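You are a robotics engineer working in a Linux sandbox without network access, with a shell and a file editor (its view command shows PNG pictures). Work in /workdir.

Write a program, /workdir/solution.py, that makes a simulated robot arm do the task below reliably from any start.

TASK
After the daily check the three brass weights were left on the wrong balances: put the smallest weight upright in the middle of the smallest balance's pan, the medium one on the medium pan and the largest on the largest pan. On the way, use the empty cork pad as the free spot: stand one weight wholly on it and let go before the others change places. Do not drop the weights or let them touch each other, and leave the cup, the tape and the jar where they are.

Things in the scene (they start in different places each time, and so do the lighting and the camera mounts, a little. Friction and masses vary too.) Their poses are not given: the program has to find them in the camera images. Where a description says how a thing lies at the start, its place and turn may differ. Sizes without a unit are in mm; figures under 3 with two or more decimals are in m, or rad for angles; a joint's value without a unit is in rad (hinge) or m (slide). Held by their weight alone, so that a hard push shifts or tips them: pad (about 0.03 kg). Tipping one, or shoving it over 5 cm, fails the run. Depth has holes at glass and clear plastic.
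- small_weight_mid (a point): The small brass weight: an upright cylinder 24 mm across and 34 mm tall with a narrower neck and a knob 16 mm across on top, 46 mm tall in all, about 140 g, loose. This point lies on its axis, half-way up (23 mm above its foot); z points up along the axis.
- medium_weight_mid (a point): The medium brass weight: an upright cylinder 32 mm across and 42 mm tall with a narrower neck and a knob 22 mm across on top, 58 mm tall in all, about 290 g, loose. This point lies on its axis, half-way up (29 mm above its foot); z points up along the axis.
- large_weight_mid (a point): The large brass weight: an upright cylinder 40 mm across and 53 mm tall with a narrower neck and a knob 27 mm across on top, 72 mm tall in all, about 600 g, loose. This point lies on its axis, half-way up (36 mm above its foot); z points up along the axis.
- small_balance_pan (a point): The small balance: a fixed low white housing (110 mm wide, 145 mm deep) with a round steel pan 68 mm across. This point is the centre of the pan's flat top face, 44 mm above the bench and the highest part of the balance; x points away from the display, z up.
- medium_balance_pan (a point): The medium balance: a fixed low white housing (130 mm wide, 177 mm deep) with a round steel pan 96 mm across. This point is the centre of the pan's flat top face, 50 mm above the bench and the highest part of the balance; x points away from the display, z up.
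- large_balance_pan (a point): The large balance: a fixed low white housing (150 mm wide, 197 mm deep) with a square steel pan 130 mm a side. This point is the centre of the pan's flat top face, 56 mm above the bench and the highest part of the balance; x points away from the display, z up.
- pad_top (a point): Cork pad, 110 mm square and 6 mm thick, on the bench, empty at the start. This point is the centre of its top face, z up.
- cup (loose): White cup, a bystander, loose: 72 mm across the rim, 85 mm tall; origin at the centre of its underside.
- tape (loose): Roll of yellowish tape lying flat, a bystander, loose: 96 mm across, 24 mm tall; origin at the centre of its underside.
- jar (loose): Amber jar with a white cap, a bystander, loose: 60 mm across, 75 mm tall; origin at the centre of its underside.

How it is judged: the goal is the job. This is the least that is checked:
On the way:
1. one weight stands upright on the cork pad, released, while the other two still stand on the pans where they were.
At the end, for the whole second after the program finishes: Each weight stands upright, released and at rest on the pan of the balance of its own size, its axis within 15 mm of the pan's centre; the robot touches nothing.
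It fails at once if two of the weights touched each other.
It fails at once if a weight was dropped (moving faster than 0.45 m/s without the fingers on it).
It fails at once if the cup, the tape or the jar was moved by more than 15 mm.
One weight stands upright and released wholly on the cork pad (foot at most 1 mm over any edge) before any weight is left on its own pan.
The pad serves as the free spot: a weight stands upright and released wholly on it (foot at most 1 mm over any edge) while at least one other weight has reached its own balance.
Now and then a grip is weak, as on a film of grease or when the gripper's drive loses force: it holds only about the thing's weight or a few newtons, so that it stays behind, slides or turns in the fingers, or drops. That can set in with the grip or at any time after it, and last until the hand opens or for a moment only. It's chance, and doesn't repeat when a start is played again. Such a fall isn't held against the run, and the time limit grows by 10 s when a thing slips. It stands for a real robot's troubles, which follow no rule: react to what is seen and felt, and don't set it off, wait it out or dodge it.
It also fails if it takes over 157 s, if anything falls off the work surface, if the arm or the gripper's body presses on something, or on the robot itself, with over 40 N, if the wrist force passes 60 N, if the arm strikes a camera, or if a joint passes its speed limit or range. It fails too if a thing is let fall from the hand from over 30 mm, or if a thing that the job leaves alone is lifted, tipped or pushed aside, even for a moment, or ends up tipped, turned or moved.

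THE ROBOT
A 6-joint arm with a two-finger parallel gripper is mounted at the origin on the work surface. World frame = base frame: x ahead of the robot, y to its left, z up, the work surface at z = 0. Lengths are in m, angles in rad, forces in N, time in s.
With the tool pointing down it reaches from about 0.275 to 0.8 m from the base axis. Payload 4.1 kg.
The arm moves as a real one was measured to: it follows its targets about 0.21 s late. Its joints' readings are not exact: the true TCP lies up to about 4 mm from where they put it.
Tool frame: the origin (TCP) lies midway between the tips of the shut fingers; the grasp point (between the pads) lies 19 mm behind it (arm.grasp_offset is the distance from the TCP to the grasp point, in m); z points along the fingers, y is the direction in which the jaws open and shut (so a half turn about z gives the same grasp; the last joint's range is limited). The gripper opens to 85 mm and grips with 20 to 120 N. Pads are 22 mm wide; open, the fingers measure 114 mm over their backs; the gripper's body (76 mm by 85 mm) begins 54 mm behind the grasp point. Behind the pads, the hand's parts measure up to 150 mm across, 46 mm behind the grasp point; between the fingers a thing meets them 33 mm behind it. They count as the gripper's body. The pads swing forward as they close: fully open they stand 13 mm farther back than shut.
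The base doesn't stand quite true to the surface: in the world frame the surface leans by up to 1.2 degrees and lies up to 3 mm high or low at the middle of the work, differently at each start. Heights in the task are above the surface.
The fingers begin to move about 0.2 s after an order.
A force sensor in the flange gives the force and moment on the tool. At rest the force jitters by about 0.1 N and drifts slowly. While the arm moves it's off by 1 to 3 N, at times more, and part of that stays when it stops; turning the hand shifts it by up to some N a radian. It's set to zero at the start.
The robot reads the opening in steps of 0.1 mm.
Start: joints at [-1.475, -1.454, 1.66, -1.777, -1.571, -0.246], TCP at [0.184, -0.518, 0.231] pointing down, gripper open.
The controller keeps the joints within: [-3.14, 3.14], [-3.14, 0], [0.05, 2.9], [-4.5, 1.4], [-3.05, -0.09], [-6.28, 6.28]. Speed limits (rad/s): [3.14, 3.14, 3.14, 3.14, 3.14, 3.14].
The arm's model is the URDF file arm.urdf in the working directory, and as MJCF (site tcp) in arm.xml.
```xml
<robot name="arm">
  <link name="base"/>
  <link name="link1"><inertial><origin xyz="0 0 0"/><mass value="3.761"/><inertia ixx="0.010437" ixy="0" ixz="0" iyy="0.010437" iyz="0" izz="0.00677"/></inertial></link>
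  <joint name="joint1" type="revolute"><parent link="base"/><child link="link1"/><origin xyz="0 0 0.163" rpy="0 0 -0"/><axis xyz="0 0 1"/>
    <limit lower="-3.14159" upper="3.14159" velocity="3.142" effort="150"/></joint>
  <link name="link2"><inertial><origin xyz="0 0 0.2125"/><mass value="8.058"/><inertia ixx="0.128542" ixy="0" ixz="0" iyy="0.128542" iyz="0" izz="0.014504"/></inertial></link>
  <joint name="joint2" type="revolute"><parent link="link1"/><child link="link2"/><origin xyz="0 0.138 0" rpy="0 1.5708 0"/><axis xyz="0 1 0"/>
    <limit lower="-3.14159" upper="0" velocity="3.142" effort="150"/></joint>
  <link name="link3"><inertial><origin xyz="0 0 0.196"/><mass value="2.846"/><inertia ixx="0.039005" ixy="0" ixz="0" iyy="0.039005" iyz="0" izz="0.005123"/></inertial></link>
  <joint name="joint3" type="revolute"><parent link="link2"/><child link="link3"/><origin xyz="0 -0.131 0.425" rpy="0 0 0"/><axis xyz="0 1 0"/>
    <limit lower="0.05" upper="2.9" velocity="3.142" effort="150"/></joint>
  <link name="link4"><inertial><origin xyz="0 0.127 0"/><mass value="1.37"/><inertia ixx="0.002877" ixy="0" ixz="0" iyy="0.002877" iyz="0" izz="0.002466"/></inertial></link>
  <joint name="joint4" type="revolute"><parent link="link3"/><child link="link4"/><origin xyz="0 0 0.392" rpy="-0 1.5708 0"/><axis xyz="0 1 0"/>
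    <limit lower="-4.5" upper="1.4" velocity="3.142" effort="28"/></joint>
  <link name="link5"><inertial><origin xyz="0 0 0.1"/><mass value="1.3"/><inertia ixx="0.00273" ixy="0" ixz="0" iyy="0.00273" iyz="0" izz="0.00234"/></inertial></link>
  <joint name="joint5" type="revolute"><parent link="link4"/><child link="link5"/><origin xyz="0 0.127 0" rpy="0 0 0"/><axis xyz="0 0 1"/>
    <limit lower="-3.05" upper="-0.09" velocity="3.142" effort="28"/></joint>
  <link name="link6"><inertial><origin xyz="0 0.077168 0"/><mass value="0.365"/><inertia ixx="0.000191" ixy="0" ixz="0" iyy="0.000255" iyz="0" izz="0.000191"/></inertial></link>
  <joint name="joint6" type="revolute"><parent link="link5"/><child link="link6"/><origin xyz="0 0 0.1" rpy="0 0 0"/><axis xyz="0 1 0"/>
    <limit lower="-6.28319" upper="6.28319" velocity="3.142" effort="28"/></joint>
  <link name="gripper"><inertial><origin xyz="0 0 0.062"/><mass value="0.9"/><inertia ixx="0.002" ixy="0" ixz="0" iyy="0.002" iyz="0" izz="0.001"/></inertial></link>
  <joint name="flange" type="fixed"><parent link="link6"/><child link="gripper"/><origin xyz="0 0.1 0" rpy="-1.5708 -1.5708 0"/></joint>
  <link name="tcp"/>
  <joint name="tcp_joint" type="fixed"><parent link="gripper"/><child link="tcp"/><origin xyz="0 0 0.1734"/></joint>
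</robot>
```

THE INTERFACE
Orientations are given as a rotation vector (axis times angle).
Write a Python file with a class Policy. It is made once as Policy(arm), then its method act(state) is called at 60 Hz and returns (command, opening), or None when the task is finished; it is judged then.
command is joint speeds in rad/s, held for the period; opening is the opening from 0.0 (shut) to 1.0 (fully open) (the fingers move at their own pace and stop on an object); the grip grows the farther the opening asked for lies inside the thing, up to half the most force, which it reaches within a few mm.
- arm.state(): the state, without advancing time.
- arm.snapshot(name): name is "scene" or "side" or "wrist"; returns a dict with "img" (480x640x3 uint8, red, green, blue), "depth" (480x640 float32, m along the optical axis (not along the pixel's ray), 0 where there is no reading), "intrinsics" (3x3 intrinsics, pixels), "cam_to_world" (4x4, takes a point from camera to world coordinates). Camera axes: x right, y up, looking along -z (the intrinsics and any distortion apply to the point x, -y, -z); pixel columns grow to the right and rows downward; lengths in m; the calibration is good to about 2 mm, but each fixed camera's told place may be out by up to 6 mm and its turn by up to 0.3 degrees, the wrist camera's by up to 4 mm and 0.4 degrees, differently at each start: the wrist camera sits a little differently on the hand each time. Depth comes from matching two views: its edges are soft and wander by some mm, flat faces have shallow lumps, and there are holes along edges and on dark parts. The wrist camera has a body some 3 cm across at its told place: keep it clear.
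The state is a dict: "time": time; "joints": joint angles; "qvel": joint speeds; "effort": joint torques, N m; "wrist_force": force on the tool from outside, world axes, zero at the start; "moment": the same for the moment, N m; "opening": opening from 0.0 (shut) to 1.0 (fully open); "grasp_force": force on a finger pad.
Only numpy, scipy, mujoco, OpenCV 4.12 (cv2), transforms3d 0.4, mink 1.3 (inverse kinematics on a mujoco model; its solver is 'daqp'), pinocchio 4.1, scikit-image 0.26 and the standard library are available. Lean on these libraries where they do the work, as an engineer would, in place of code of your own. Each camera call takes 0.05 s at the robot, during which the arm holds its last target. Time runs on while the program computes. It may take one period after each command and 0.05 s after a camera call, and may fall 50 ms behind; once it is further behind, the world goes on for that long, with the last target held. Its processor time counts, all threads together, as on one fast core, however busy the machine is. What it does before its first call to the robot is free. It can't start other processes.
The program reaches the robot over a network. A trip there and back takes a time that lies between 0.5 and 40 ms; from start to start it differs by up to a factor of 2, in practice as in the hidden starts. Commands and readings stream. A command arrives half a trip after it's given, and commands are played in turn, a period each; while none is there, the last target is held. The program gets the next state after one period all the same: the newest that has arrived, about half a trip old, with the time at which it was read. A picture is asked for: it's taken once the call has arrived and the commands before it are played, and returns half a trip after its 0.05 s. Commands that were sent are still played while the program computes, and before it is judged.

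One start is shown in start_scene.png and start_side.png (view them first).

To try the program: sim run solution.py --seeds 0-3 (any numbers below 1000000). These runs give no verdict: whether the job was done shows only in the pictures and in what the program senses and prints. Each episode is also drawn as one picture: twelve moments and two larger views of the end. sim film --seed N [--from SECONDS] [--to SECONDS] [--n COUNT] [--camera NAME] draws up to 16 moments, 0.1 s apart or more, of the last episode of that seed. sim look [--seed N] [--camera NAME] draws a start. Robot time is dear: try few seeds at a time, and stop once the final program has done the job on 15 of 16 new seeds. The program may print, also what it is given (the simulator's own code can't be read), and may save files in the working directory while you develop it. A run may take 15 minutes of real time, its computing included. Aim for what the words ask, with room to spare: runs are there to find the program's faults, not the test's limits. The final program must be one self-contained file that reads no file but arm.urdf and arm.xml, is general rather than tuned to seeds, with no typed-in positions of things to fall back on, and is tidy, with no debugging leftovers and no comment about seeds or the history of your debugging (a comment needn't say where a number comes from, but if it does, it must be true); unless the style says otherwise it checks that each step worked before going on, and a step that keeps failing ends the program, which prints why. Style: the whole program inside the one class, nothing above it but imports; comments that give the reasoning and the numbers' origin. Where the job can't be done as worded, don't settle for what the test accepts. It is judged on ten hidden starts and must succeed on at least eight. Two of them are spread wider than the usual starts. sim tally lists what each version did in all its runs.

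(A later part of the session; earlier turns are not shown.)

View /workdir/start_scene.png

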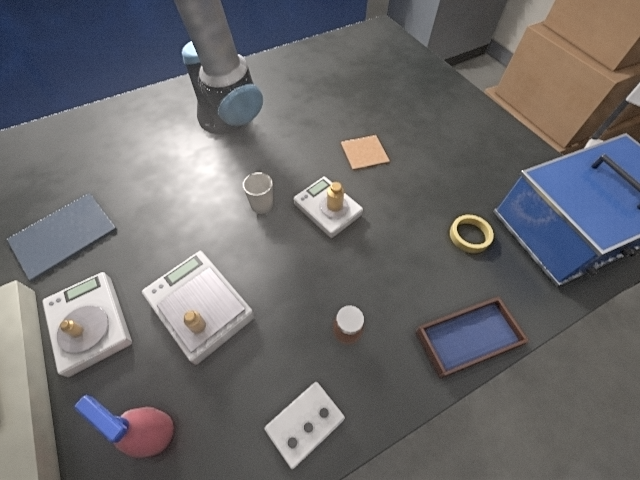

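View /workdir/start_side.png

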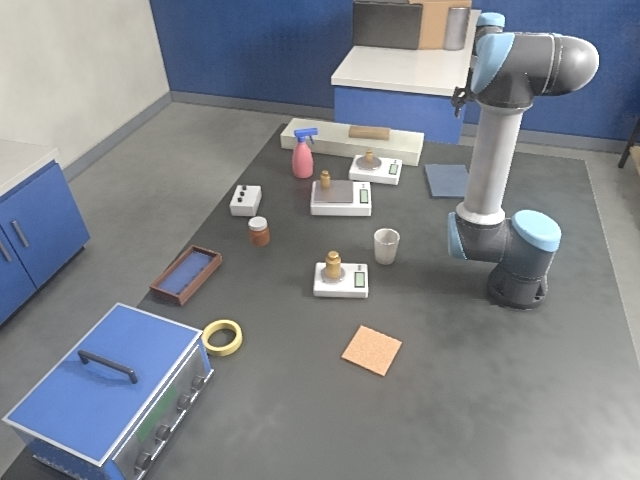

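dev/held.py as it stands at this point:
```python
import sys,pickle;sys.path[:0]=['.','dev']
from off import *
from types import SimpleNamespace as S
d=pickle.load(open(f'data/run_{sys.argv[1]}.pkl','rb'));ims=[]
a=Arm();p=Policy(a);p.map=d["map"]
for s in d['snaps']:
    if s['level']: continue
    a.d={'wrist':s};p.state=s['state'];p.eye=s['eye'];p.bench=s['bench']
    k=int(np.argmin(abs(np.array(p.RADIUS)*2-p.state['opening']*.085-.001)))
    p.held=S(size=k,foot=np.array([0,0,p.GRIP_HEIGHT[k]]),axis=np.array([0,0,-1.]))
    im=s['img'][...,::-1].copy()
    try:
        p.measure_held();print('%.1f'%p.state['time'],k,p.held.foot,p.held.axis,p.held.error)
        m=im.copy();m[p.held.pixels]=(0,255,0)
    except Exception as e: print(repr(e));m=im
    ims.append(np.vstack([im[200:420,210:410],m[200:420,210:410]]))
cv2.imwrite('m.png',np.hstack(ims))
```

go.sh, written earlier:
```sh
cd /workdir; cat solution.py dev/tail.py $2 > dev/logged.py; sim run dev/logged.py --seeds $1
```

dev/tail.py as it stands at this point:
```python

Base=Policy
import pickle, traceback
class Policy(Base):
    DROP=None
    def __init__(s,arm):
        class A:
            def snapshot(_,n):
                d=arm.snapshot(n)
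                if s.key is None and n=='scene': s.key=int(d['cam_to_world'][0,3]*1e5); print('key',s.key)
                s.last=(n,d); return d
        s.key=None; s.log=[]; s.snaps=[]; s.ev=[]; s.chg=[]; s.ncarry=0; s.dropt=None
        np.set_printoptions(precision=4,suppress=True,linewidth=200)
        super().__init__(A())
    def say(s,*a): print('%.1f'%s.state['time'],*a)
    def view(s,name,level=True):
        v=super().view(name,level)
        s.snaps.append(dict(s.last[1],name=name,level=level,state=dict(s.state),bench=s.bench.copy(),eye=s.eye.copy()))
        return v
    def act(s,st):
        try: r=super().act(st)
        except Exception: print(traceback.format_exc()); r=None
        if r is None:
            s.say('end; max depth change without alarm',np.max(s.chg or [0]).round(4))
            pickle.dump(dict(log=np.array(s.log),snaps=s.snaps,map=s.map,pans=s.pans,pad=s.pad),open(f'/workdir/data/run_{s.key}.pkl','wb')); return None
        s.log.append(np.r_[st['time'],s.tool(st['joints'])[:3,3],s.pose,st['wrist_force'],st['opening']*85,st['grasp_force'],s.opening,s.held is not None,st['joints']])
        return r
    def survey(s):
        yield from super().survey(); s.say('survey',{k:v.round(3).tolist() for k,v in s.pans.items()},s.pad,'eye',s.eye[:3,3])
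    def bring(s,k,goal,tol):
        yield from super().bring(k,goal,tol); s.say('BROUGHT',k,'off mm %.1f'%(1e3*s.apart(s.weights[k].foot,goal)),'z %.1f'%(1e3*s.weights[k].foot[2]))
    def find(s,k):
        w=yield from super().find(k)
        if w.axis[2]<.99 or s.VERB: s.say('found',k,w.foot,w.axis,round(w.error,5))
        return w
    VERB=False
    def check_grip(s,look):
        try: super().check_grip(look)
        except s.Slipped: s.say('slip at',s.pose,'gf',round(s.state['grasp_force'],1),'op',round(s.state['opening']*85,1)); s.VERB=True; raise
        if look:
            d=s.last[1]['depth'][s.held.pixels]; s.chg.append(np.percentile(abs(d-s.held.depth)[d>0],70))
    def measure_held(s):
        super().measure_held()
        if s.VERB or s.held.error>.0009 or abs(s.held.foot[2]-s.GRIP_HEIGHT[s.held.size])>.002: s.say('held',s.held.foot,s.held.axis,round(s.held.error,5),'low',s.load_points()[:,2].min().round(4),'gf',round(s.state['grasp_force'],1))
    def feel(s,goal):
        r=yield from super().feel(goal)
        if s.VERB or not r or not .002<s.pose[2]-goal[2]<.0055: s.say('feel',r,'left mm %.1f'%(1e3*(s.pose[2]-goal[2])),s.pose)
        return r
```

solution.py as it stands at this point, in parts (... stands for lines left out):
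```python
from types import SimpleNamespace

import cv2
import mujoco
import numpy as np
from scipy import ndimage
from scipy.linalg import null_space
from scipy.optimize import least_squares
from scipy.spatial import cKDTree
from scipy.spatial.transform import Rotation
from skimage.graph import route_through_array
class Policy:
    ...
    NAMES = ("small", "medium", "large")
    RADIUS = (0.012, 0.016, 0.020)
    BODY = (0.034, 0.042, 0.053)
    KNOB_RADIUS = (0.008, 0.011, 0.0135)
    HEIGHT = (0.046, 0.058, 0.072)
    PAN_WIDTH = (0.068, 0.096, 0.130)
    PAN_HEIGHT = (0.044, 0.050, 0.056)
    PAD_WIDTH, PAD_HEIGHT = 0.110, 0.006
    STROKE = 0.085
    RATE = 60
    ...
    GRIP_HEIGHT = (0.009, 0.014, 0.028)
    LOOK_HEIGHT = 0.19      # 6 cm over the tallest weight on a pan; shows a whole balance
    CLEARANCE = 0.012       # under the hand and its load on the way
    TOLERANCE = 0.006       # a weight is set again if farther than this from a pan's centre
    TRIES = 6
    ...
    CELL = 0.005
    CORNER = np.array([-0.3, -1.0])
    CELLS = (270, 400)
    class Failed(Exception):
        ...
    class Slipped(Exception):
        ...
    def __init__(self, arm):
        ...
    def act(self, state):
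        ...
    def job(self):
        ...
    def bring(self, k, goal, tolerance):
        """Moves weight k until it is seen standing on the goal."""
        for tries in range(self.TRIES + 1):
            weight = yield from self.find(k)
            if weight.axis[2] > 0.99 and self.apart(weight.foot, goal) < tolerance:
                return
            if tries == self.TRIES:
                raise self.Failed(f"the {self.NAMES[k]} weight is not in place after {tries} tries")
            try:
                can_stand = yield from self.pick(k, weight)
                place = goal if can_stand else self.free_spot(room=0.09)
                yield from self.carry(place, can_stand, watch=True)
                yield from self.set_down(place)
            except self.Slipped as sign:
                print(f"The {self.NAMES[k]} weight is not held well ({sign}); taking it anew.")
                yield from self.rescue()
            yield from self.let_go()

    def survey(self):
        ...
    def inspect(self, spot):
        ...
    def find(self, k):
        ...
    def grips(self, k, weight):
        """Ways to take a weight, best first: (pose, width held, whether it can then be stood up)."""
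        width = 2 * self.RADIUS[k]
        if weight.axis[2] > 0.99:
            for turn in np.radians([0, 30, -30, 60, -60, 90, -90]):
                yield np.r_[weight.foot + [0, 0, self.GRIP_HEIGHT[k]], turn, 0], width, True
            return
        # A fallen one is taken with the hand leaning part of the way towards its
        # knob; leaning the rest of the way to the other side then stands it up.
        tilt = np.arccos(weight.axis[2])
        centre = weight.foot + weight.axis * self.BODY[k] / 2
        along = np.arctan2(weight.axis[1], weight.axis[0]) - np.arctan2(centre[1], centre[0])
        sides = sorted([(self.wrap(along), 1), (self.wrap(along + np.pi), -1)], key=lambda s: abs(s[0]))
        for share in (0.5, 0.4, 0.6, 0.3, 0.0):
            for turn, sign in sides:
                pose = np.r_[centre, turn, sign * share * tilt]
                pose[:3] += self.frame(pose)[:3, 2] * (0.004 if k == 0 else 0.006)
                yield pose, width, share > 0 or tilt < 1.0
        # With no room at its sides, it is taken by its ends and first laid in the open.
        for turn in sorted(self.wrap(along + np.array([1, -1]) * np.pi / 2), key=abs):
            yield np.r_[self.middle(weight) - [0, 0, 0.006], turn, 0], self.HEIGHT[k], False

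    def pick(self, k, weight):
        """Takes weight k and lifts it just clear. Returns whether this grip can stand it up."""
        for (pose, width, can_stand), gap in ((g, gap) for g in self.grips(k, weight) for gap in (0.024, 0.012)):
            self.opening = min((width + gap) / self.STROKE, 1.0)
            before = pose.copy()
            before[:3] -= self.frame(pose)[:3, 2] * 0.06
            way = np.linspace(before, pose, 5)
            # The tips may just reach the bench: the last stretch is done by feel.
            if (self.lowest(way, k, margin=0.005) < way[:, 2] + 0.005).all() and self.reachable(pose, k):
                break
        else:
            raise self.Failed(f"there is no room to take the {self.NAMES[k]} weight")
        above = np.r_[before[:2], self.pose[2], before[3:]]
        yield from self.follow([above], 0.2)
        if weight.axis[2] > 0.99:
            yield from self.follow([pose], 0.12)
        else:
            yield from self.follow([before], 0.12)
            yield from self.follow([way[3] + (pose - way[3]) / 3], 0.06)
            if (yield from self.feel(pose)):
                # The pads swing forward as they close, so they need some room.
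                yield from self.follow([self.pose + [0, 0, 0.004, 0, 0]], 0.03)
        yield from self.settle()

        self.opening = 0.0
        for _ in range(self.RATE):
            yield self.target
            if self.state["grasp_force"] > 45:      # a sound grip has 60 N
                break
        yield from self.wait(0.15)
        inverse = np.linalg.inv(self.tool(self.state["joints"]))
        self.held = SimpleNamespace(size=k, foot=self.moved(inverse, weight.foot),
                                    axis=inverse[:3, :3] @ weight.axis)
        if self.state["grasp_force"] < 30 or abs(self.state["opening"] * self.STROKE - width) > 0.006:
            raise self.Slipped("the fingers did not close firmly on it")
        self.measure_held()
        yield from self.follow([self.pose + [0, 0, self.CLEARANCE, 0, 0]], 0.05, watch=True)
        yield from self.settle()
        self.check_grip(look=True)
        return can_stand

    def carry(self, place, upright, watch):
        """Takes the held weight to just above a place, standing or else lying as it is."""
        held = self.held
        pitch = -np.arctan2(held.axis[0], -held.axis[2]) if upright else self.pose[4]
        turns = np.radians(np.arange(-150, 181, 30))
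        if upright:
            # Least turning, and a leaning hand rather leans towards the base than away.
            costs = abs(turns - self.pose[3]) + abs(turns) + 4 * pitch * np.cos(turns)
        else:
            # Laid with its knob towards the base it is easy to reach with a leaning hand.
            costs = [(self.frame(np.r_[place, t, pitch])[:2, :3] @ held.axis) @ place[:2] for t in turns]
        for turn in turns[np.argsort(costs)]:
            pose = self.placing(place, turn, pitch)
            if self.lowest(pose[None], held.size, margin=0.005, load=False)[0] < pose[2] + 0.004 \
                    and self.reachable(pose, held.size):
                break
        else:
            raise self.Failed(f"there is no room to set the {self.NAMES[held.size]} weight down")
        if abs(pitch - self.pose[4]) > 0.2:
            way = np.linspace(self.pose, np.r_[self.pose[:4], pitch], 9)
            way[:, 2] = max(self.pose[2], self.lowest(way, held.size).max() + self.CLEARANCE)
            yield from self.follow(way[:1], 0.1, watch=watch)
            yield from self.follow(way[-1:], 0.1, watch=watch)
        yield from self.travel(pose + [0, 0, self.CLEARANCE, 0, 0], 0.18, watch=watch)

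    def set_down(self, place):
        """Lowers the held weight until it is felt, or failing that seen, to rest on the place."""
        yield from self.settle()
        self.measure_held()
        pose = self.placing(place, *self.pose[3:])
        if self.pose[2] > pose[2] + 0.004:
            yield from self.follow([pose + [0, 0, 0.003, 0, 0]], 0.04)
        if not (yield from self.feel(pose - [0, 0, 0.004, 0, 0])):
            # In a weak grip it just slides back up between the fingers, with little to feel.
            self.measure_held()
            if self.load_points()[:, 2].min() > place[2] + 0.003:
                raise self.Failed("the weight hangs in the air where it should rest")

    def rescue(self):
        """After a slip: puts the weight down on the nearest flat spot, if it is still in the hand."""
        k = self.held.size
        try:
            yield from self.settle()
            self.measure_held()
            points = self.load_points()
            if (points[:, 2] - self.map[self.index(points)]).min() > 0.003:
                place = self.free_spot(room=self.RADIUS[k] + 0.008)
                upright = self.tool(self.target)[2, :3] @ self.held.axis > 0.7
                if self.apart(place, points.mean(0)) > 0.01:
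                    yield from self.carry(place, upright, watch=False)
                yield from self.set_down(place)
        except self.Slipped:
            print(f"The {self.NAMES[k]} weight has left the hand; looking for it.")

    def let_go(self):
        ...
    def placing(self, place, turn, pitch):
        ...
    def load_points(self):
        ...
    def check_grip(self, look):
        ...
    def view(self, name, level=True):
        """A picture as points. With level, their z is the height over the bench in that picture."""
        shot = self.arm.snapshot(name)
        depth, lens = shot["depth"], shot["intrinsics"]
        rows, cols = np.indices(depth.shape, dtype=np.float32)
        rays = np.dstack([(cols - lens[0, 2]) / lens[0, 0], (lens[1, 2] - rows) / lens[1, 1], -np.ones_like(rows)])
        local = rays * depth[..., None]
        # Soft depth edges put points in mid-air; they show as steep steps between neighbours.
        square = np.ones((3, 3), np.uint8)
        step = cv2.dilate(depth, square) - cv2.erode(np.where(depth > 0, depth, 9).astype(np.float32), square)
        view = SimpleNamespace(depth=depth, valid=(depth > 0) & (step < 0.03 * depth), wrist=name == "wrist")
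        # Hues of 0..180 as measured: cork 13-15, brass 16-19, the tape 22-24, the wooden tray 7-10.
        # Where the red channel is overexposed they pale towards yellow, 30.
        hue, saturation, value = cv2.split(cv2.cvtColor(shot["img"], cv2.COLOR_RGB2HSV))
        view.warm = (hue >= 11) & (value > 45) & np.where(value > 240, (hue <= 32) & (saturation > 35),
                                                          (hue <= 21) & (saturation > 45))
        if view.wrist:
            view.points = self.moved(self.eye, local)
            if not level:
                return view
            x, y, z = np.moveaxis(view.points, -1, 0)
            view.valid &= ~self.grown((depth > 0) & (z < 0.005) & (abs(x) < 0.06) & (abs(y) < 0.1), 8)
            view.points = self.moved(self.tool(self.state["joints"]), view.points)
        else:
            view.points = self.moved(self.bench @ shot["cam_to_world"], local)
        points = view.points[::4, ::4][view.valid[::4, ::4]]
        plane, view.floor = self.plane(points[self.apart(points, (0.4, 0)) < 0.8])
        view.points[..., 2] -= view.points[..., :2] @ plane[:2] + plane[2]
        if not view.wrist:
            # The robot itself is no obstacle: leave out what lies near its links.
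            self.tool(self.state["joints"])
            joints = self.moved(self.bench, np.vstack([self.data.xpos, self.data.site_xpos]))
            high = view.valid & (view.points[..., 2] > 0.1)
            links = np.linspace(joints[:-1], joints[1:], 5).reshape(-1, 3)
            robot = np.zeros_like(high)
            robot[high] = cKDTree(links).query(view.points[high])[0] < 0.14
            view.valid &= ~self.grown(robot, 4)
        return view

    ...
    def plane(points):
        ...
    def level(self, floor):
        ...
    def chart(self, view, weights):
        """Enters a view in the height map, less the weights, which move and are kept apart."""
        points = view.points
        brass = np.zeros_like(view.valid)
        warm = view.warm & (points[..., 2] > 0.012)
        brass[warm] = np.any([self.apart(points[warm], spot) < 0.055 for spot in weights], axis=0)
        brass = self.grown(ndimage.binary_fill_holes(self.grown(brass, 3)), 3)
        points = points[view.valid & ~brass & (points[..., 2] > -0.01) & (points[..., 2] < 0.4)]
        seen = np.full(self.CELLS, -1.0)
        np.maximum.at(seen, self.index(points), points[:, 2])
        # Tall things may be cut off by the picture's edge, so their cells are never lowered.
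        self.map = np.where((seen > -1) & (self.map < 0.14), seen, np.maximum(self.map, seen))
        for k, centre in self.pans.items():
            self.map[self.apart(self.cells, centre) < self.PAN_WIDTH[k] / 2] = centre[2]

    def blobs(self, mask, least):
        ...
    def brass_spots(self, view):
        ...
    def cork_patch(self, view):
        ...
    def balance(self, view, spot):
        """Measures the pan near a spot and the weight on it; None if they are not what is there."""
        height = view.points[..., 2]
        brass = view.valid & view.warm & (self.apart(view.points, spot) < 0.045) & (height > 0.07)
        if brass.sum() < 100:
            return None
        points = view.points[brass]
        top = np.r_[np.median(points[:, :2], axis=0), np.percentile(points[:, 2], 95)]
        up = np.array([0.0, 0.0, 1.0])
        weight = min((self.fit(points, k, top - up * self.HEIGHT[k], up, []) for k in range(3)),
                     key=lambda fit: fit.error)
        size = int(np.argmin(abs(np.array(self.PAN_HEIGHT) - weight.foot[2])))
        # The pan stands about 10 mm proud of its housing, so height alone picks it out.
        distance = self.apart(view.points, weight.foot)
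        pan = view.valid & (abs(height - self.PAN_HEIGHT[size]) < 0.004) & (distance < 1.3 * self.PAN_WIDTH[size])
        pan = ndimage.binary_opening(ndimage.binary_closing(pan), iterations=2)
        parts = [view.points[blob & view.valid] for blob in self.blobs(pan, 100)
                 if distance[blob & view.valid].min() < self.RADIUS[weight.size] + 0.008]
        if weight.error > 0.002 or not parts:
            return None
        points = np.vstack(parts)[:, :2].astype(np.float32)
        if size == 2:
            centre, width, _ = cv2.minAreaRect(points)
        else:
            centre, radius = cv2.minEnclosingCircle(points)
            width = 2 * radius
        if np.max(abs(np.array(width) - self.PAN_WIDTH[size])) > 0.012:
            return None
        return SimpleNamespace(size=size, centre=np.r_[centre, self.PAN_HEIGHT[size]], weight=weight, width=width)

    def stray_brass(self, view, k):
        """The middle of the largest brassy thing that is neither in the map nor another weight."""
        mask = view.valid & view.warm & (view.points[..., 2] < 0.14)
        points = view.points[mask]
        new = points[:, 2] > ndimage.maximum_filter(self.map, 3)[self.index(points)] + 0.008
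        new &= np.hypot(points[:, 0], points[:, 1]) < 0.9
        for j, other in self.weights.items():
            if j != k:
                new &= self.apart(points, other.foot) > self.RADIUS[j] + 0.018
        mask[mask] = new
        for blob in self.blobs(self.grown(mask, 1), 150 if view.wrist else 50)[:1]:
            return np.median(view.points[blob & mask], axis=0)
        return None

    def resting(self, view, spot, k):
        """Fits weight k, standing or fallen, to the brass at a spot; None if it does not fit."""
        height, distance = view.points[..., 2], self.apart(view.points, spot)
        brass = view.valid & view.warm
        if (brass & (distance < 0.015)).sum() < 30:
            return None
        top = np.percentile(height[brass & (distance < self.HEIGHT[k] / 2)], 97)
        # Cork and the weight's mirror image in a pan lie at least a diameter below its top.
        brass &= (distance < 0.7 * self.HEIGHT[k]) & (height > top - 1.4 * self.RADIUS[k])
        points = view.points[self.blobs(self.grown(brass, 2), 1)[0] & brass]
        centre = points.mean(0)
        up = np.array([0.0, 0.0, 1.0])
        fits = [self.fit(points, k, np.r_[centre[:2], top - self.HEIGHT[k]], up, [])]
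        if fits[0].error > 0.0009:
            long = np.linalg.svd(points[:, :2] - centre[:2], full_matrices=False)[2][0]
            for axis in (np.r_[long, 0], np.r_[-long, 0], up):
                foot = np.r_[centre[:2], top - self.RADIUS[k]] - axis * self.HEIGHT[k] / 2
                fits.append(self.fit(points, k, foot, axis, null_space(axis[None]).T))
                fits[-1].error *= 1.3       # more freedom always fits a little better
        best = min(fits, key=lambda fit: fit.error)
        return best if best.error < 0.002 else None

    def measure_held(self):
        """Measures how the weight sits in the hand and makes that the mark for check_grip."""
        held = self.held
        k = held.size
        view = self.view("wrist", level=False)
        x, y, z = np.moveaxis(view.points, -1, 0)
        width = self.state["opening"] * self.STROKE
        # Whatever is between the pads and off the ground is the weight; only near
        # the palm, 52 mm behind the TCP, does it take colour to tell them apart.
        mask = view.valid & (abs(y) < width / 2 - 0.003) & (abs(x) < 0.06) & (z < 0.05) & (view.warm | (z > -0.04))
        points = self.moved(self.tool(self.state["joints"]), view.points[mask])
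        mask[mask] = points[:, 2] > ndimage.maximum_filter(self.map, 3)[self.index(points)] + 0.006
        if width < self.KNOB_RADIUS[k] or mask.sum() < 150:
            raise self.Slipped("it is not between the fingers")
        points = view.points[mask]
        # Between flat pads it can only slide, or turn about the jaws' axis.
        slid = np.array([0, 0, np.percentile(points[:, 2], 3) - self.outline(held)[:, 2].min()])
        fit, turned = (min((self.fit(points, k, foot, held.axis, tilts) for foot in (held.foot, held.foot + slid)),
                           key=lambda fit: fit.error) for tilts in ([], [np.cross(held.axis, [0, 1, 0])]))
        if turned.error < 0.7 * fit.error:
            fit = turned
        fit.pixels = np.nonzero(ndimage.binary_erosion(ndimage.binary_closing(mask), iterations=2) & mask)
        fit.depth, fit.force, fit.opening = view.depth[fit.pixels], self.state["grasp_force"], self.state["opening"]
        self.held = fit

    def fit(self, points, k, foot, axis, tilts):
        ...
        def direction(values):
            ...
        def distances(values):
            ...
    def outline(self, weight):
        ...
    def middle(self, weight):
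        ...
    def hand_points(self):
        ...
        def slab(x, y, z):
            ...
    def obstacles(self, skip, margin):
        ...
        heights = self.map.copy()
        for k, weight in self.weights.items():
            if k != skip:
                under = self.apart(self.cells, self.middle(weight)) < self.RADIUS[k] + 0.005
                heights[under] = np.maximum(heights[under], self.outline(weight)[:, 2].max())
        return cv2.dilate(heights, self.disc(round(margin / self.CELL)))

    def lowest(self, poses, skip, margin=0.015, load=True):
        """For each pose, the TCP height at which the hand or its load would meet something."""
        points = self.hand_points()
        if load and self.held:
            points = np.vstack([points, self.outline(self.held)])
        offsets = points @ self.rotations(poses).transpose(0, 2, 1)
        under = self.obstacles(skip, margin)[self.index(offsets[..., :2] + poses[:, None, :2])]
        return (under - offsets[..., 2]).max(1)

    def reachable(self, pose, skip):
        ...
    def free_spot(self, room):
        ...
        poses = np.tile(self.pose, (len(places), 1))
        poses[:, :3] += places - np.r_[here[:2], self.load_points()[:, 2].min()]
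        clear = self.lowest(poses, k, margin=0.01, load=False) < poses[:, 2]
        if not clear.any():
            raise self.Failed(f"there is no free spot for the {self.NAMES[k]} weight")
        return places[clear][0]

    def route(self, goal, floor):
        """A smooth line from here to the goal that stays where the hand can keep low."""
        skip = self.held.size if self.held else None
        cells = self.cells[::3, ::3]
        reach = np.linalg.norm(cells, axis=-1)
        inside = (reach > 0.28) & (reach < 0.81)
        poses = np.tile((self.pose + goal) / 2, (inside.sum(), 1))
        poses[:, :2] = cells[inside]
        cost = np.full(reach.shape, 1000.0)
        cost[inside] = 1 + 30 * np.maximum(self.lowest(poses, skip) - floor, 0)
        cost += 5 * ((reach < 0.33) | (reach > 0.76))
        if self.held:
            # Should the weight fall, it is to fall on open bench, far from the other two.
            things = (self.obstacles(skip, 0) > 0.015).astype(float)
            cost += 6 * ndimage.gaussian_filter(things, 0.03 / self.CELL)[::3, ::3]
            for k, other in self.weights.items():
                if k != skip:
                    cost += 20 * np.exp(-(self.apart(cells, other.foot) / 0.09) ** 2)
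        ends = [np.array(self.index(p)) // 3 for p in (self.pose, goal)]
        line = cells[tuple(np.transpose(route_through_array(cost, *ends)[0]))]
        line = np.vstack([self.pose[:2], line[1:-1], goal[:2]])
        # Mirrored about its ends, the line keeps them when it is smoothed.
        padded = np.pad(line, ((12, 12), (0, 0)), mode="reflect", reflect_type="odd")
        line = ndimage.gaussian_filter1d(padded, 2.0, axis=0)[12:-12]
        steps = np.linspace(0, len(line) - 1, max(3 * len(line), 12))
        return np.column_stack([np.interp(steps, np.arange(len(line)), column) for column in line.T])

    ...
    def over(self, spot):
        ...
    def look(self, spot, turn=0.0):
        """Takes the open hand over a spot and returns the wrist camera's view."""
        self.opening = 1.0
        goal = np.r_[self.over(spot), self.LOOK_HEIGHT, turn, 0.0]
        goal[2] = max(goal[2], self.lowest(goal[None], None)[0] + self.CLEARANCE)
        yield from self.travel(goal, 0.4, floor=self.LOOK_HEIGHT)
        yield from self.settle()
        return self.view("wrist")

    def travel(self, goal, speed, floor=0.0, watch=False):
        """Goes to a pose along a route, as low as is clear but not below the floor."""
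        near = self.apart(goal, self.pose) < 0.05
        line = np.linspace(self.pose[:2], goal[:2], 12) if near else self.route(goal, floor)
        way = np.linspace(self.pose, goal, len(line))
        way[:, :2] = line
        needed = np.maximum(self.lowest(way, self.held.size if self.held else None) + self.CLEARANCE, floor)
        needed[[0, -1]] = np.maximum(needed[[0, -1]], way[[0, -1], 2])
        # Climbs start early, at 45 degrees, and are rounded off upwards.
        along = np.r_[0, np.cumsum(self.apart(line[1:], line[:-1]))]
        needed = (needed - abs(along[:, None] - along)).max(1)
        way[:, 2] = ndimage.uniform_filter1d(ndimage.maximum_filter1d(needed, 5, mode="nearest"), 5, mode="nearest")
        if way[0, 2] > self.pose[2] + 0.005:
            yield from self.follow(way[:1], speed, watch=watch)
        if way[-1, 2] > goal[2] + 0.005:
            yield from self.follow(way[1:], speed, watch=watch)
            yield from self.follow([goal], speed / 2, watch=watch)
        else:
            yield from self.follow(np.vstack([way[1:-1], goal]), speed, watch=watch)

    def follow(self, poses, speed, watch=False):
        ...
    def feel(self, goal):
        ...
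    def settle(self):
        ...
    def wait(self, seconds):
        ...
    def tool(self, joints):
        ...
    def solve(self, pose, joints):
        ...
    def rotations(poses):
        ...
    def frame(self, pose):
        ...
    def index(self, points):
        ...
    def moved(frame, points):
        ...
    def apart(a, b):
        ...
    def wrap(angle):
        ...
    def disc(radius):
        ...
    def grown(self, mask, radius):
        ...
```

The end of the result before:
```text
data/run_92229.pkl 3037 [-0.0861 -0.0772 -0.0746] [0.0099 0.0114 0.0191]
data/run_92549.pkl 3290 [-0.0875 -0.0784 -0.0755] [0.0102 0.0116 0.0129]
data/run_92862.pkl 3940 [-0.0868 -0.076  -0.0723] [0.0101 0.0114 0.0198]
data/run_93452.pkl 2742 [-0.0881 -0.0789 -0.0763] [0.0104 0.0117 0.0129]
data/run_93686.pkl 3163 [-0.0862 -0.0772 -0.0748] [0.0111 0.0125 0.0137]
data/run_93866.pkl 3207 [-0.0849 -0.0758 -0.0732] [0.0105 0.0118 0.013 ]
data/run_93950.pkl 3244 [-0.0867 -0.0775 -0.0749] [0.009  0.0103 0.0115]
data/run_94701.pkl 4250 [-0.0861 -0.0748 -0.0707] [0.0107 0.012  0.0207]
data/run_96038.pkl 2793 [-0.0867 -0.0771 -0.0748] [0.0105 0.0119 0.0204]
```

```bash
cd /workdir; python3 - <<'E'
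s=open('solution.py').read()
s=s.replace('''        # Whatever is between the pads and off the ground is the weight; only near
        # the palm, 52 mm behind the TCP, does it take colour to tell them apart.
        mask = view.valid & (abs(y) < width / 2 - 0.003) & (abs(x) < 0.06) & (z < 0.05) & (view.warm | (z > -0.04))
''','''        # Whatever is between the pads, short of the palm and off the ground is the
        # weight. Colour is no help here, as the hand mirrors the cork.
        mask = view.valid & (abs(y) < width / 2 - 0.003) & (abs(x) < 0.06) & (z > -0.056) & (z < 0.05)
''')
s=s.replace('''            fit = turned
        fit.pixels''','''            fit = turned
        if fit.error > self.GOOD_FIT:
            fit.foot, fit.axis = held.foot, held.axis
        fit.pixels''')
s=s.replace('''    TRIES = 6
''','''    GOOD_FIT = 0.0015       # mean distance of points from a fitted weight; true fits measure about 0.6 mm
    TRIES = 6
''')
s=s.replace('''        self.measure_held()
        pose = self.placing(place, *self.pose[3:])
        if self.pose[2] > pose[2] + 0.004:
            yield from self.follow([pose + [0, 0, 0.003, 0, 0]], 0.04)
''','''        earlier = self.placing(place, *self.pose[3:])
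        self.measure_held()
        pose = self.placing(place, *self.pose[3:])
        # The arm stops too late for a brisk touch, so it is brisk only where both measurements allow.
        brisk = max(pose[2], earlier[2]) + 0.003
        if self.held.error < self.GOOD_FIT and self.pose[2] > brisk:
            yield from self.follow([np.r_[pose[:2], brisk, pose[3:]]], 0.04)
''')
s=s.replace("weight=weight, width=width)","weight=weight)").replace("if weight.error > 0.002 or","if weight.error > self.GOOD_FIT or").replace("best.error < 0.002 else","best.error < self.GOOD_FIT else")
open('solution.py','w').write(s)
s=open('dev/tail.py').read()
s=s.replace("snaps=s.snaps,","snaps=s.snaps[-24:],")
open('dev/tail.py','w').write(s)
E
for k in 94701 93950 93686; do python3 dev/held.py $k; done
cat > dev/tip.py <<'E'

Logged=Policy
class Policy(Logged):
    # test rig: lay the first carried weight on its side somewhere, then let the program cope
    def carry(s,place,upright,watch):
        s.ncarry+=1
        if s.ncarry==1:
            rng=np.random.default_rng(s.key); s.VERB=True
            spot=s.free_spot(room=.06)
            yield from super().carry(spot,True,True)
            turn=rng.uniform(-2,2); pitch=-0.75
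            p=s.pose.copy();p[2]+=.07;yield from s.follow([p],.15)
            p[3:]=turn,pitch;yield from s.follow([p],.15)
            q=s.placing(spot,turn,pitch);q[2]+=.008;q[2]=max(q[2],s.lowest(q[None],s.held.size)[0]+.005)
            yield from s.follow([q],.1); yield from s.settle()
            s.say('TIP',q); s.opening=.8; yield from s.wait(.6)
            raise s.Slipped('test')
        yield from super().carry(place,upright,watch)
    def pick(s,k,w):
        r=yield from super().pick(k,w)
        if w.axis[2]<.99: s.say('picked',s.pose,r)
        return r
    def bring(s,k,goal,tol):
        yield from super().bring(k,goal,tol)
        raise s.Failed('test over')
E
bash dev/go.sh 4,9,10,11 dev/tip.py
```

```text
15.0 0 [-0.      0.0005  0.0084] [ 0.  0. -1.] 0.0004432091535961876
18.2 0 [0.0001 0.0005 0.0084] [ 0.  0. -1.] 0.00045189251914187843
14.1 1 [-0.0001 -0.0001  0.0142] [ 0.  0. -1.] 0.0005344127775319141
14.4 1 [-0.0002 -0.0001  0.0139] [ 0.  0. -1.] 0.0005111321391144621
18.6 1 [-0.0001 -0.0002  0.0142] [ 0.  0. -1.] 0.0005272597357518042
23.4 1 [-0.0001  0.      0.0142] [ 0.  0. -1.] 0.0005397140134258406
16.0 1 [0.0005 0.0003 0.0143] [ 0.  0. -1.] 0.0005513136311238886
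21.7 1 [0.0005 0.0006 0.0145] [ 0.  0. -1.] 0.0005464342144792674
31.5 2 [ 0.0001 -0.0001  0.0284] [ 0.  0. -1.] 0.0005517893706879023
35.8 2 [-0.0001  0.0003  0.0284] [ 0.  0. -1.] 0.0005754941017755066
43.8 0 [-0.     -0.      0.0085] [ 0.  0. -1.] 0.0004542623045030382
49.6 0 [-0.      0.0001  0.0085] [ 0.  0. -1.] 0.0004791949350533417
59.3 1 [0.0004 0.0001 0.014 ] [ 0.  0. -1.] 0.0005586155509677363
63.9 1 [ 0.0005 -0.0003  0.0141] [ 0.  0. -1.] 0.0005465925711699817
seed 4: ran (42.23 s, 0.67 s of it while the program computed)
  peaks (forces smoothed over 0.04 s; joint_speed as a share of its limit): {'wrist_N': 5.29, 'joint_speed': 0.49}
  printed:
    key 94701
    10.2 survey {0: [0.449, -0.304, 0.044], 1: [0.551, 0.107, 0.05], 2: [0.436, 0.445, 0.056]} [ 0.6982 -0.0415  0.006 ] eye [ 0.0708  0.0047 -0.1426]
    21.4 TIP [ 0.6821  0.0753  0.0304 -0.3497 -0.75  ]
    The small weight is not held well (test); taking it anew.
    22.2 held [-0.0001  0.0002  0.0084] [ 0.0006  0.0001 -1.    ] 0.00272 low 0.016 gf 0.0
    25.5 held [-0.0001  0.0002  0.0084] [ 0.0006  0.0001 -1.    ] 0.00158 low 0.014 gf 0.0
    29.3 feel False left mm 0.0 [ 0.6826  0.0777  0.0061  0.     -0.0006]
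    29.3 held [-0.0001  0.0002  0.0084] [ 0.0006  0.0001 -1.    ] 0.00179 low -0.0022 gf 0.0
    32.9 found 0 [0.6757 0.0783 0.0117] [-0.9741  0.2252 -0.0201] 0.00076
    39.2 feel False left mm 0.0 [ 0.661   0.0817  0.0078 -0.3511 -0.4773]
    40.0 held [0.0172 0.     0.0028] [-0.8968  0.0011 -0.4424] 0.00054 low 0.001 gf 60.7
    40.9 picked [ 0.661   0.0817  0.0198 -0.3511 -0.4773] True
    Giving up: there is no room to set the small weight down
    40.9 end; max depth change without alarm 0.001
seed 9: ran (53.23 s, 0.56 s of it while the program computed)
  peaks (forces smoothed over 0.04 s; joint_speed as a share of its limit): {'wrist_N': 6.59, 'joint_speed': 0.57}
  printed:
    key 93950
    10.6 survey {0: [0.519, -0.361, 0.044], 1: [0.541, -0.202, 0.05], 2: [0.481, 0.462, 0.056]} [0.6025 0.0255 0.006 ] eye [ 0.0707  0.0025 -0.1426]
    19.9 TIP [ 0.4934  0.4494  0.0856 -1.603  -0.75  ]
    The medium weight is not held well (test); taking it anew.
    20.7 held [-0.0004 -0.0007  0.0142] [ 0.0008  0.0002 -1.    ] 0.00179 low 0.064 gf 0.0
    20.9 held [-0.0004 -0.0007  0.0142] [ 0.0008  0.0002 -1.    ] 0.0018 low 0.064 gf 0.0
    24.0 feel False left mm 0.0 [ 0.4934  0.4494  0.0736 -1.603  -0.75  ]
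    24.0 held [-0.0004 -0.0007  0.0142] [ 0.0008  0.0002 -1.    ] 0.0018 low 0.0522 gf 0.0
    30.5 found 1 [0.4877 0.4543 0.0715] [-0.6656  0.7463 -0.0074] 0.00091
    36.8 feel False left mm 0.0 [0.4765 0.4668 0.0672 1.5177 0.7891]
    37.5 held [-0.0142 -0.0002  0.0085] [ 0.7096 -0.0063 -0.7046] 0.00056 low 0.0552 gf 61.0
    38.4 picked [0.4765 0.4668 0.0792 1.5177 0.7891] True
    45.9 held [-0.0144 -0.0004  0.0084] [ 0.7096 -0.0063 -0.7046] 0.00054 low 0.0176 gf 60.7
    47.5 feel True left mm 3.4 [ 0.6067  0.0251  0.0216  0.     -0.789 ]
    51.9 found 1 [0.6027 0.0242 0.0059] [0. 0. 1.] 0.0007
    51.9 BROUGHT 1 off mm 1.3 z 5.9
    Giving up: test over
    51.9 end; max depth change without alarm 0.001
seed 10: stopped at 46.99 s: the arm or the gripper's body pressed on something with over 40 N (arm wrist1 on table_c0) (46.99 s, 0.79 s of it while the program computed)
  peaks (forces smoothed over 0.04 s; joint_speed as a share of its limit): {'wrist_N': 5.35, 'joint_speed': 0.47}
  printed:
    key 93539
    10.9 survey {2: [0.612, -0.314, 0.056], 0: [0.547, -0.141, 0.044], 1: [0.65, 0.138, 0.05]} [0.3797 0.3212 0.006 ] eye [ 0.0732  0.0077 -0.1426]
    23.2 TIP [ 0.5854  0.2682  0.0289  1.9619 -0.75  ]
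    The small weight is not held well (test); taking it anew.
    24.0 held [0.0005 0.0006 0.0089] [ 0.0006  0.0001 -1.    ] 0.00305 low 0.0145 gf 0.0
    29.0 held [0.0005 0.0006 0.0089] [ 0.0006  0.0001 -1.    ] 0.002 low 0.0137 gf 0.0
    30.8 feel True left mm 8.8 [ 0.5818  0.2678  0.015   0.     -0.0006]
    34.6 found 0 [0.5885 0.2601 0.0118] [ 0.8    -0.5996 -0.0224] 0.00079
    41.0 feel False left mm 0.0 [ 0.6007  0.251   0.0079 -1.0366  0.478 ]
    41.7 held [-0.0168  0.0006  0.0042] [ 0.8982  0.0024 -0.4397] 0.00047 low -0.0006 gf 60.4
    42.6 picked [ 0.6007  0.251   0.0199 -1.0366  0.478 ] True
seed 11: ran (55.48 s, 0.68 s of it while the program computed)
  peaks (forces smoothed over 0.04 s; joint_speed as a share of its limit): {'wrist_N': 10.29, 'joint_speed': 0.71}
  printed:
    key 91088
    10.3 survey {1: [0.528, -0.388, 0.05], 2: [0.618, -0.195, 0.056], 0: [0.503, 0.026, 0.044]} [0.4988 0.3248 0.006 ] eye [ 0.0741  0.0031 -0.1426]
    21.2 TIP [ 0.5378  0.143   0.0434 -0.0489 -0.75  ]
    The large weight is not held well (test); taking it anew.
    22.0 held [-0.0002 -0.0006  0.028 ] [ 0.0013  0.0005 -1.    ] 0.00194 low 0.0092 gf 0.0
    22.3 held [-0.0002 -0.0006  0.028 ] [ 0.0013  0.0005 -1.    ] 0.00199 low 0.0092 gf 0.0
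    25.3 feel False left mm 0.0 [ 0.5378  0.143   0.0314 -0.0489 -0.75  ]
    25.3 held [-0.0002 -0.0006  0.028 ] [ 0.0013  0.0005 -1.    ] 0.00196 low -0.0027 gf 0.0
    31.9 found 2 [0.5317 0.1398 0.0201] [-0.9761 -0.2167 -0.0188] 0.00088
    38.5 feel False left mm 0.0 [ 0.5094  0.1348  0.0147 -0.0405 -0.6358]
    39.2 held [ 0.0223 -0.0004  0.0081] [-0.8151  0.0001 -0.5793] 0.00065 low 0.0008 gf 61.5
    40.2 picked [ 0.5094  0.1348  0.0267 -0.0405 -0.6358] True
    47.9 held [ 0.0232 -0.0004  0.0085] [-0.8151  0.0001 -0.5793] 0.00066 low 0.016 gf 61.2
    49.0 feel True left mm 5.9 [0.5053 0.3255 0.0318 2.618  0.953 ]
    54.1 found 2 [0.4977 0.325  0.0064] [0. 0. 1.] 0.00067
    54.1 BROUGHT 2 off mm 1.1 z 6.4
    Giving up: test over
    54.1 end; max depth change without alarm 0.001
seed 4 drawn, picture: /workdir/pics/film_22_4.png
seed 9 drawn, picture: /workdir/pics/film_22_9.png
seed 10 drawn, picture: /workdir/pics/film_22_10.png
seed 11 drawn, picture: /workdir/pics/film_22_11.png
4 run
```

```bash
cd /workdir; python3 - <<'E'
s=open('solution.py').read()
def between(a,b,new):
    global s
    i=s.index(a); j=s.index(b,i); s=s[:i]+new+s[j:]
def rep(a,b):
    global s
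    assert s.count(a)==1,a
    s=s.replace(a,b)
rep('''                place = goal if can_stand else self.free_spot(room=0.09)
                yield from self.carry(place, can_stand, watch=True)
                yield from self.set_down(place)
''','''                if not (can_stand and (yield from self.deliver([goal], True, watch=True))):
                    # This grip cannot reach the goal: put it in the open, to be taken better.
                    places = self.free_spots(room=0.07, reach=(0.42, 0.68))
                    if not (yield from self.deliver(places, can_stand, watch=True)):
                        raise self.Failed(f"there is no room to set the {self.NAMES[k]} weight down")
''')
rep("for share in (0.5, 0.4, 0.6, 0.3, 0.0):","for share in (0.5, 0.4, 0.6, 0.0):")
between("        for (pose, width, can_stand), gap in","        self.opening = 0.0",'''        standing = weight.axis[2] > 0.99
        for (pose, width, can_stand), gap in product(self.grips(k, weight), (0.024, 0.012)):
            self.opening = min((width + gap) / self.STROKE, 1.0)
            back = np.r_[-self.frame(pose)[:3, 2], 0, 0]
            approach = pose + np.linspace(0.06, 0, 5)[:, None] * back
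            # At a fallen weight the tips may just reach the bench: the last stretch is done by feel.
            if self.clear(approach, k, slack=0.005) and (way := self.plan(approach[0], self.pose[2])) is not None:
                break
        else:
            raise self.Failed(f"there is no room to take the {self.NAMES[k]} weight")
        yield from self.follow(way, 0.25)
        if standing:
            yield from self.follow([pose], 0.13)
        else:
            yield from self.follow(approach[:1], 0.15)
            yield from self.follow([pose + 0.008 * back], 0.06)
            if (yield from self.feel(pose)):
                # The pads swing forward as they close, so they need some room.
                yield from self.follow([self.pose + [0, 0, 0.004, 0, 0]], 0.03)
        yield from self.settle()

''')
between("    def carry(self","    def set_down",'''    def deliver(self, places, upright, watch):
        """Sets the held weight, standing or else lying as it is, on the first place it can reach."""
        held = self.held
        pitch = -np.arctan2(held.axis[0], -held.axis[2]) if upright else self.pose[4]
        turns = np.r_[self.pose[3], np.radians(np.arange(-150, 181, 30))]
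        for place in places:
            costs = abs(turns - self.pose[3]) + abs(turns) / 2
            if upright:
                # A hand that leans towards the base brings the arm's wrist low.
                costs += 3 * np.maximum(-pitch * np.cos(turns), 0)
            else:
                # Lying across the arm's reach, it is the easiest to take with a leaning hand.
                costs += [10 * abs(self.frame(np.r_[place, t, pitch])[:2, :3] @ held.axis @ place[:2]) for t in turns]
            for turn in turns[np.argsort(costs)]:
                pose = self.placing(place, turn, pitch)
                above = pose + [0, 0, self.CLEARANCE, 0, 0]
                if self.clear(pose[None], held.size, slack=0.002) and (way := self.plan(above)) is not None:
                    yield from self.travel(way, above, 0.18, watch)
                    yield from self.set_down(place)
                    return True
        return False

''')
between("            points = self.load_points()\n            if (points[:, 2] - self.map","        except self.Slipped:\n            print(f\"The {self.NAMES[k]} weight has left",'''            points = self.load_points()
            under = ndimage.minimum_filter(self.map, 3)[self.index(points.mean(0))]
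            if points[:, 2].min() > under + 0.003:
                places = self.free_spots(room=self.RADIUS[k] + 0.008, reach=(0.32, 0.78))
                upright = self.tool(self.target)[2, :3] @ self.held.axis > 0.9
                if places and self.apart(places[0], points.mean(0)) < 0.005:
                    yield from self.set_down(places[0])
                elif not (yield from self.deliver(places, upright, watch=False)):
                    raise self.Failed(f"there is no room to set the slipping {self.NAMES[k]} weight down")
''')
rep('''        if width < self.KNOB_RADIUS[k] or mask.sum() < 150:''','''        if width < self.KNOB_RADIUS[k] or mask.sum() < 150 or self.state["grasp_force"] < 0.3:''')
between("    def lowest(self","    def route(",'''    def hand_floor(self, poses, skip, margin=0.015, load=True):
        """For each pose, the TCP height at which the hand or its load would meet something."""
        points = self.hand_points()
        if load and self.held:
            points = np.vstack([points, self.outline(self.held)])
        offsets = points @ self.rotations(poses).transpose(0, 2, 1)
        under = self.obstacles(skip, margin)[self.index(offsets[..., :2] + poses[:, None, :2])]
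        return (under - offsets[..., 2]).max(1)

    def arm_floor(self, poses, skip):
        """The same for the arm's wrist, going through the poses in turn; infinite if it cannot."""
        bulk = 0.07         # allowed for the housing round each wrist joint
        heights = self.obstacles(skip, bulk) + bulk
        joints = self.solve((self.pose + poses[0]) / 2, self.target)
        floors = np.full(len(poses), np.inf)
        for i, pose in enumerate(poses):
            joints = self.solve(pose, joints)
            # Away from the joints' ends, the stretched elbow and the wrist's singular poses.
            if abs(self.tool(joints) - self.frame(pose)).max() > 0.001 or not (
                    0.3 < joints[2] < 2.8 and -4.3 < joints[3] < 1.2 and -2.8 < joints[4] < -0.35
                    and abs(joints[5]) < 6.0 and abs(joints[0]) < 3.0):
                break
            wrist = self.moved(self.bench, self.data.xpos[4:7])
            floors[i] = pose[2] + (heights[self.index(wrist)] - wrist[:, 2]).max()
        return floors

    def clear(self, poses, skip, slack):
        """Whether the hand and the arm can take these poses, the hand reaching at most slack into the map."""
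        return (self.hand_floor(poses, skip, margin=0.005, load=False) < poses[:, 2] + slack).all() \\
            and (self.arm_floor(poses, skip) < poses[:, 2]).all()

    def free_spots(self, room, reach):
        """Some flat spots for the held weight, nearest first, with room round them and far from the others."""
        k, here = self.held.size, self.load_points().mean(0)
        heights = ndimage.median_filter(self.obstacles(k, 0), 3)
        disc = self.disc(round(room / self.CELL))
        distance = np.linalg.norm(self.cells, axis=-1)
        good = (cv2.dilate(heights, disc) - cv2.erode(heights, disc) < 0.005) & (heights < 0.06)
        good &= (distance > reach[0]) & (distance < reach[1])
        for j, other in self.weights.items():
            if j != k:
                good &= self.apart(self.cells, other.foot) > 0.12
        places, chosen = np.c_[self.cells[good], heights[good]], []
        while len(places) and len(chosen) < 8:
            chosen.append(places[np.argmin(self.apart(places, here))])
            places = places[self.apart(places, chosen[-1]) > 0.05]
        return chosen

    def plan(self, goal, floor=0.0):
        """Poses from over here to over a goal, as low as is clear but not below the floor; or None."""
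        skip = self.held.size if self.held else None
        near = self.apart(goal, self.pose) < 0.05
        line = np.linspace(self.pose[:2], goal[:2], 20) if near else self.route(goal, floor)
        way = np.linspace(self.pose, goal, len(line))
        way[:, :2] = line
        needed = np.maximum(self.hand_floor(way, skip), self.arm_floor(way, skip)) + self.CLEARANCE
        needed = np.maximum(needed, floor)
        needed[[0, -1]] = np.maximum(needed[[0, -1]], way[[0, -1], 2])
        if np.isinf(needed).any():
            return None
        # Climbs start early, at 45 degrees, and are rounded off upwards.
        along = np.r_[0, np.cumsum(self.apart(line[1:], line[:-1]))]
        needed = (needed - abs(along[:, None] - along)).max(1)
        way[:, 2] = ndimage.uniform_filter1d(ndimage.maximum_filter1d(needed, 5, mode="nearest"), 5, mode="nearest")
        return way

''')
rep("np.maximum(self.lowest(poses, skip) - floor, 0)","np.maximum(self.hand_floor(poses, skip) - floor, 0)")
rep("cost += 5 * ((reach < 0.33) | (reach > 0.76))","cost += 5 * ((reach < 0.33) | (reach > 0.76 - 0.12 * abs(goal[4])))     # leaning takes up reach")
between("        goal[2] = max(goal[2], self.lowest(goal","        if way[0, 2] > self.pose[2] + 0.005",'''        way = self.plan(goal, self.LOOK_HEIGHT)
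        if way is None:
            raise self.Failed("the arm cannot get over what it is to look at")
        yield from self.travel(way, way[-1], 0.4)
        yield from self.settle()
        return self.view("wrist")

    def travel(self, way, goal, speed, watch=False):
        """Rises to a planned way, follows it and sinks to the goal."""
''')
rep('''        yield from self.follow(way, 0.25)
        if standing:''','''        yield from self.travel(way, way[-1], 0.25)
        if standing:''')
rep("from types import","from itertools import product\nfrom types import")
rep("view.warm = (hue >= 11) & (value > 45)","view.warm = (hue >= 11) & (value > 35)")
rep('''        brass = self.grown(ndimage.binary_fill''','''        for weight in self.weights.values():
            near = self.apart(points, self.middle(weight)) < 0.05
            offsets = points[near] - weight.foot
            along = np.clip(offsets @ weight.axis, 0, self.HEIGHT[weight.size])
            brass[near] |= np.linalg.norm(offsets - along[:, None] * weight.axis, axis=1) < self.RADIUS[weight.size] + 0.003
        brass = self.grown(ndimage.binary_fill''')
rep('"""The middle of the largest brassy thing that is neither in the map nor another weight."""','"""Of brassy things that are neither in the map nor another weight, the nearest to where k was."""')
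rep("points[:, 1]) < 0.9","points[:, 1]) < 0.83")
between("        for blob in self.blobs(self.grown(mask, 1), 150","    def resting",'''        spots = [np.median(view.points[blob & mask], axis=0)
                 for blob in self.blobs(self.grown(mask, 1), 250 if view.wrist else 50)]
        return min(spots, key=lambda spot: self.apart(spot, self.weights[k].foot), default=None)

''')
open('solution.py','w').write(s)
E
cat > dev/tip.py <<'E'

Logged=Policy
class Policy(Logged):
    # test rig: tip the first carried weight onto its side somewhere, then let the program cope
    def deliver(s,places,upright,watch):
        s.ncarry+=1
        if s.ncarry==1:
            rng=np.random.default_rng(s.key); s.VERB=True
            spot=[p for p in s.free_spots(.05,(.4,.74)) if p[2]<.01][0]
            a=s.placing(spot,0,0)+[0,0,.09,0,0]
            yield from s.travel(s.plan(a),a,.2)
            for i in range(50):
                turn=rng.uniform(-3,3); pitch=rng.choice([-.75,.75])
                q=s.placing(spot,turn,pitch);q[2]+=.008;q[2]=max(q[2],s.hand_floor(q[None],s.held.size,.005)[0]+.005)
                if q[2]<.06 and s.clear(q[None],s.held.size,0) and (w:=s.plan(q,.1)) is not None: break
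            yield from s.travel(w,q,.2); yield from s.settle()
            s.say('TIP',q); s.opening=.8; yield from s.wait(.6)
            raise s.Slipped('test')
        return (yield from super().deliver(places,upright,watch))
    def pick(s,k,w):
        r=yield from super().pick(k,w)
        if w.axis[2]<.99: s.say('picked',s.pose,r)
        return r
    def bring(s,k,goal,tol):
        yield from super().bring(k,goal,tol)
        raise s.Failed('test over')
E
bash dev/go.sh 4,10,12,13 dev/tip.py
```

```text
seed 4: ran (24.11 s, 0.84 s of it while the program computed)
  peaks (forces smoothed over 0.04 s; joint_speed as a share of its limit): {'wrist_N': 3.36, 'joint_speed': 0.48}
  printed:
    key 94701
    10.4 survey {0: [0.449, -0.304, 0.044], 1: [0.551, 0.107, 0.05], 2: [0.434, 0.445, 0.056]} [ 0.6978 -0.0411  0.006 ] eye [ 0.0702  0.0043 -0.1426]
    19.8 TIP [ 0.6535  0.0909  0.0535 -0.5245  0.75  ]
    The small weight is not held well (test); taking it anew.
    The small weight has left the hand; looking for it.
    Giving up: the arm cannot get over what it is to look at
    22.8 end; max depth change without alarm 0.001
seed 10: ran (62.12 s, 1.31 s of it while the program computed)
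  peaks (forces smoothed over 0.04 s; joint_speed as a share of its limit): {'wrist_N': 9.51, 'joint_speed': 0.55}
  printed:
    key 93539
    11.1 survey {2: [0.613, -0.313, 0.056], 0: [0.547, -0.141, 0.044], 1: [0.65, 0.137, 0.05]} [0.3796 0.3211 0.006 ] eye [ 0.073   0.0077 -0.1426]
    23.1 TIP [0.6271 0.2587 0.0238 2.9428 0.75  ]
    The small weight is not held well (test); taking it anew.
    The small weight has left the hand; looking for it.
    31.9 found 0 [0.6213 0.2598 0.0116] [-0.9738 -0.2267 -0.0164] 0.00071
    38.0 feel False left mm 0.0 [ 0.607   0.2565  0.0081 -0.1717 -0.6349]
    38.7 held [0.0149 0.0007 0.0056] [-0.8144  0.0006 -0.5803] 0.00058 low 0.0001 gf 60.5
    38.8 slip at [ 0.607   0.2565  0.0081 -0.1717 -0.6349] gf 29.1 op 22.8
    The small weight is not held well (the grip's force fell); taking it anew.
    39.0 held [0.015  0.0007 0.0055] [-0.8144  0.0006 -0.5803] 0.00054 low 0.0001 gf 5.9
    43.2 found 0 [0.6212 0.2599 0.0117] [-0.9673 -0.2529 -0.0193] 0.00081
    49.4 feel False left mm 0.0 [ 0.6071  0.2562  0.0082 -0.1442 -0.636 ]
    50.1 held [0.015  0.0006 0.0057] [-0.8154  0.0005 -0.5788] 0.00063 low 0.0001 gf 60.4
    51.0 picked [ 0.6071  0.2562  0.0202 -0.1442 -0.636 ] True
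    54.9 held [0.0152 0.0006 0.0058] [-0.8154  0.0005 -0.5788] 0.00057 low 0.0178 gf 60.2
    56.2 feel True left mm 4.5 [ 0.3758  0.3194  0.0222 -0.1442  0.9535]
    60.8 found 0 [0.3797 0.3217 0.006 ] [0. 0. 1.] 0.00066
    60.8 BROUGHT 0 off mm 0.6 z 6.0
    Giving up: test over
    60.8 end; max depth change without alarm 0.001
seed 12: ran (63.45 s, 1.22 s of it while the program computed)
  peaks (forces smoothed over 0.04 s; joint_speed as a share of its limit): {'wrist_N': 13.9, 'joint_speed': 0.65}
  printed:
    key 91841
    10.4 survey {1: [0.466, -0.269, 0.05], 0: [0.608, 0.133, 0.044], 2: [0.44, 0.444, 0.056]} [ 0.5056 -0.0352  0.006 ] eye [ 0.07    0.0054 -0.1426]
    19.2 TIP [ 0.5766  0.4429  0.0369 -1.1777 -0.75  ]
    The medium weight is not held well (test); taking it anew.
    The medium weight has left the hand; looking for it.
    26.6 found 1 [0.5676 0.447  0.0157] [-0.8817  0.4716 -0.0155] 0.00126
    32.6 feel False left mm 0.0 [ 0.5491  0.4569  0.0094 -1.1852 -0.    ]
    33.3 held [ 0.0242  0.0005 -0.0077] [-0.9999 -0.      0.0151] 0.00045 low 0.0008 gf 61.7
    34.1 picked [ 0.5491  0.4569  0.0214 -1.1852  0.    ] False
    36.9 held [ 0.0243  0.0004 -0.0077] [-0.9999 -0.      0.0151] 0.00048 low 0.0132 gf 60.9
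    38.7 feel True left mm 2.6 [ 0.5749  0.3241  0.0091 -1.5708  0.    ]
    43.8 found 1 [0.5862 0.3044 0.0159] [-0.4633  0.886  -0.0195] 0.00086
    50.1 feel False left mm 0.0 [0.5781 0.3198 0.0106 1.5419 0.6361]
    50.9 held [-0.0176  0.0006  0.0048] [ 0.8158 -0.0053 -0.5783] 0.0005 low 0.0006 gf 60.9
    51.7 picked [0.5781 0.3198 0.0226 1.5419 0.6361] True
    56.2 held [-0.0177  0.0005  0.0048] [ 0.8158 -0.0053 -0.5783] 0.0005 low 0.0178 gf 60.6
    57.5 feel True left mm 5.1 [ 0.5057 -0.0289  0.0244  1.5708 -0.9541]
    62.1 found 1 [ 0.505  -0.0358  0.0063] [0. 0. 1.] 0.00067
    62.1 BROUGHT 1 off mm 0.8 z 6.3
    Giving up: test over
    62.1 end; max depth change without alarm 0.001
seed 13: ran (30.17 s, 0.97 s of it while the program computed)
  peaks (forces smoothed over 0.04 s; joint_speed as a share of its limit): {'wrist_N': 4.41, 'joint_speed': 0.47}
  printed:
    key 95497
    10.8 survey {0: [0.599, -0.278, 0.044], 1: [0.476, -0.106, 0.05], 2: [0.552, 0.157, 0.056]} [0.3232 0.3562 0.006 ] eye [ 0.0703  0.0017 -0.1426]
    21.3 TIP [ 0.6801  0.1869  0.037  -2.2161  0.75  ]
    The medium weight is not held well (test); taking it anew.
    The medium weight has left the hand; looking for it.
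    28.7 found 1 [0.6772 0.1802 0.0156] [-0.3907 -0.9204 -0.0162] 0.00083
    Giving up: there is no room to take the medium weight
    28.7 end; max depth change without alarm 0.001
seed 4 drawn, picture: /workdir/pics/film_26_4.png
seed 10 drawn, picture: /workdir/pics/film_26_10.png
seed 12 drawn, picture: /workdir/pics/film_26_12.png
seed 13 drawn, picture: /workdir/pics/film_26_13.png
4 run
```

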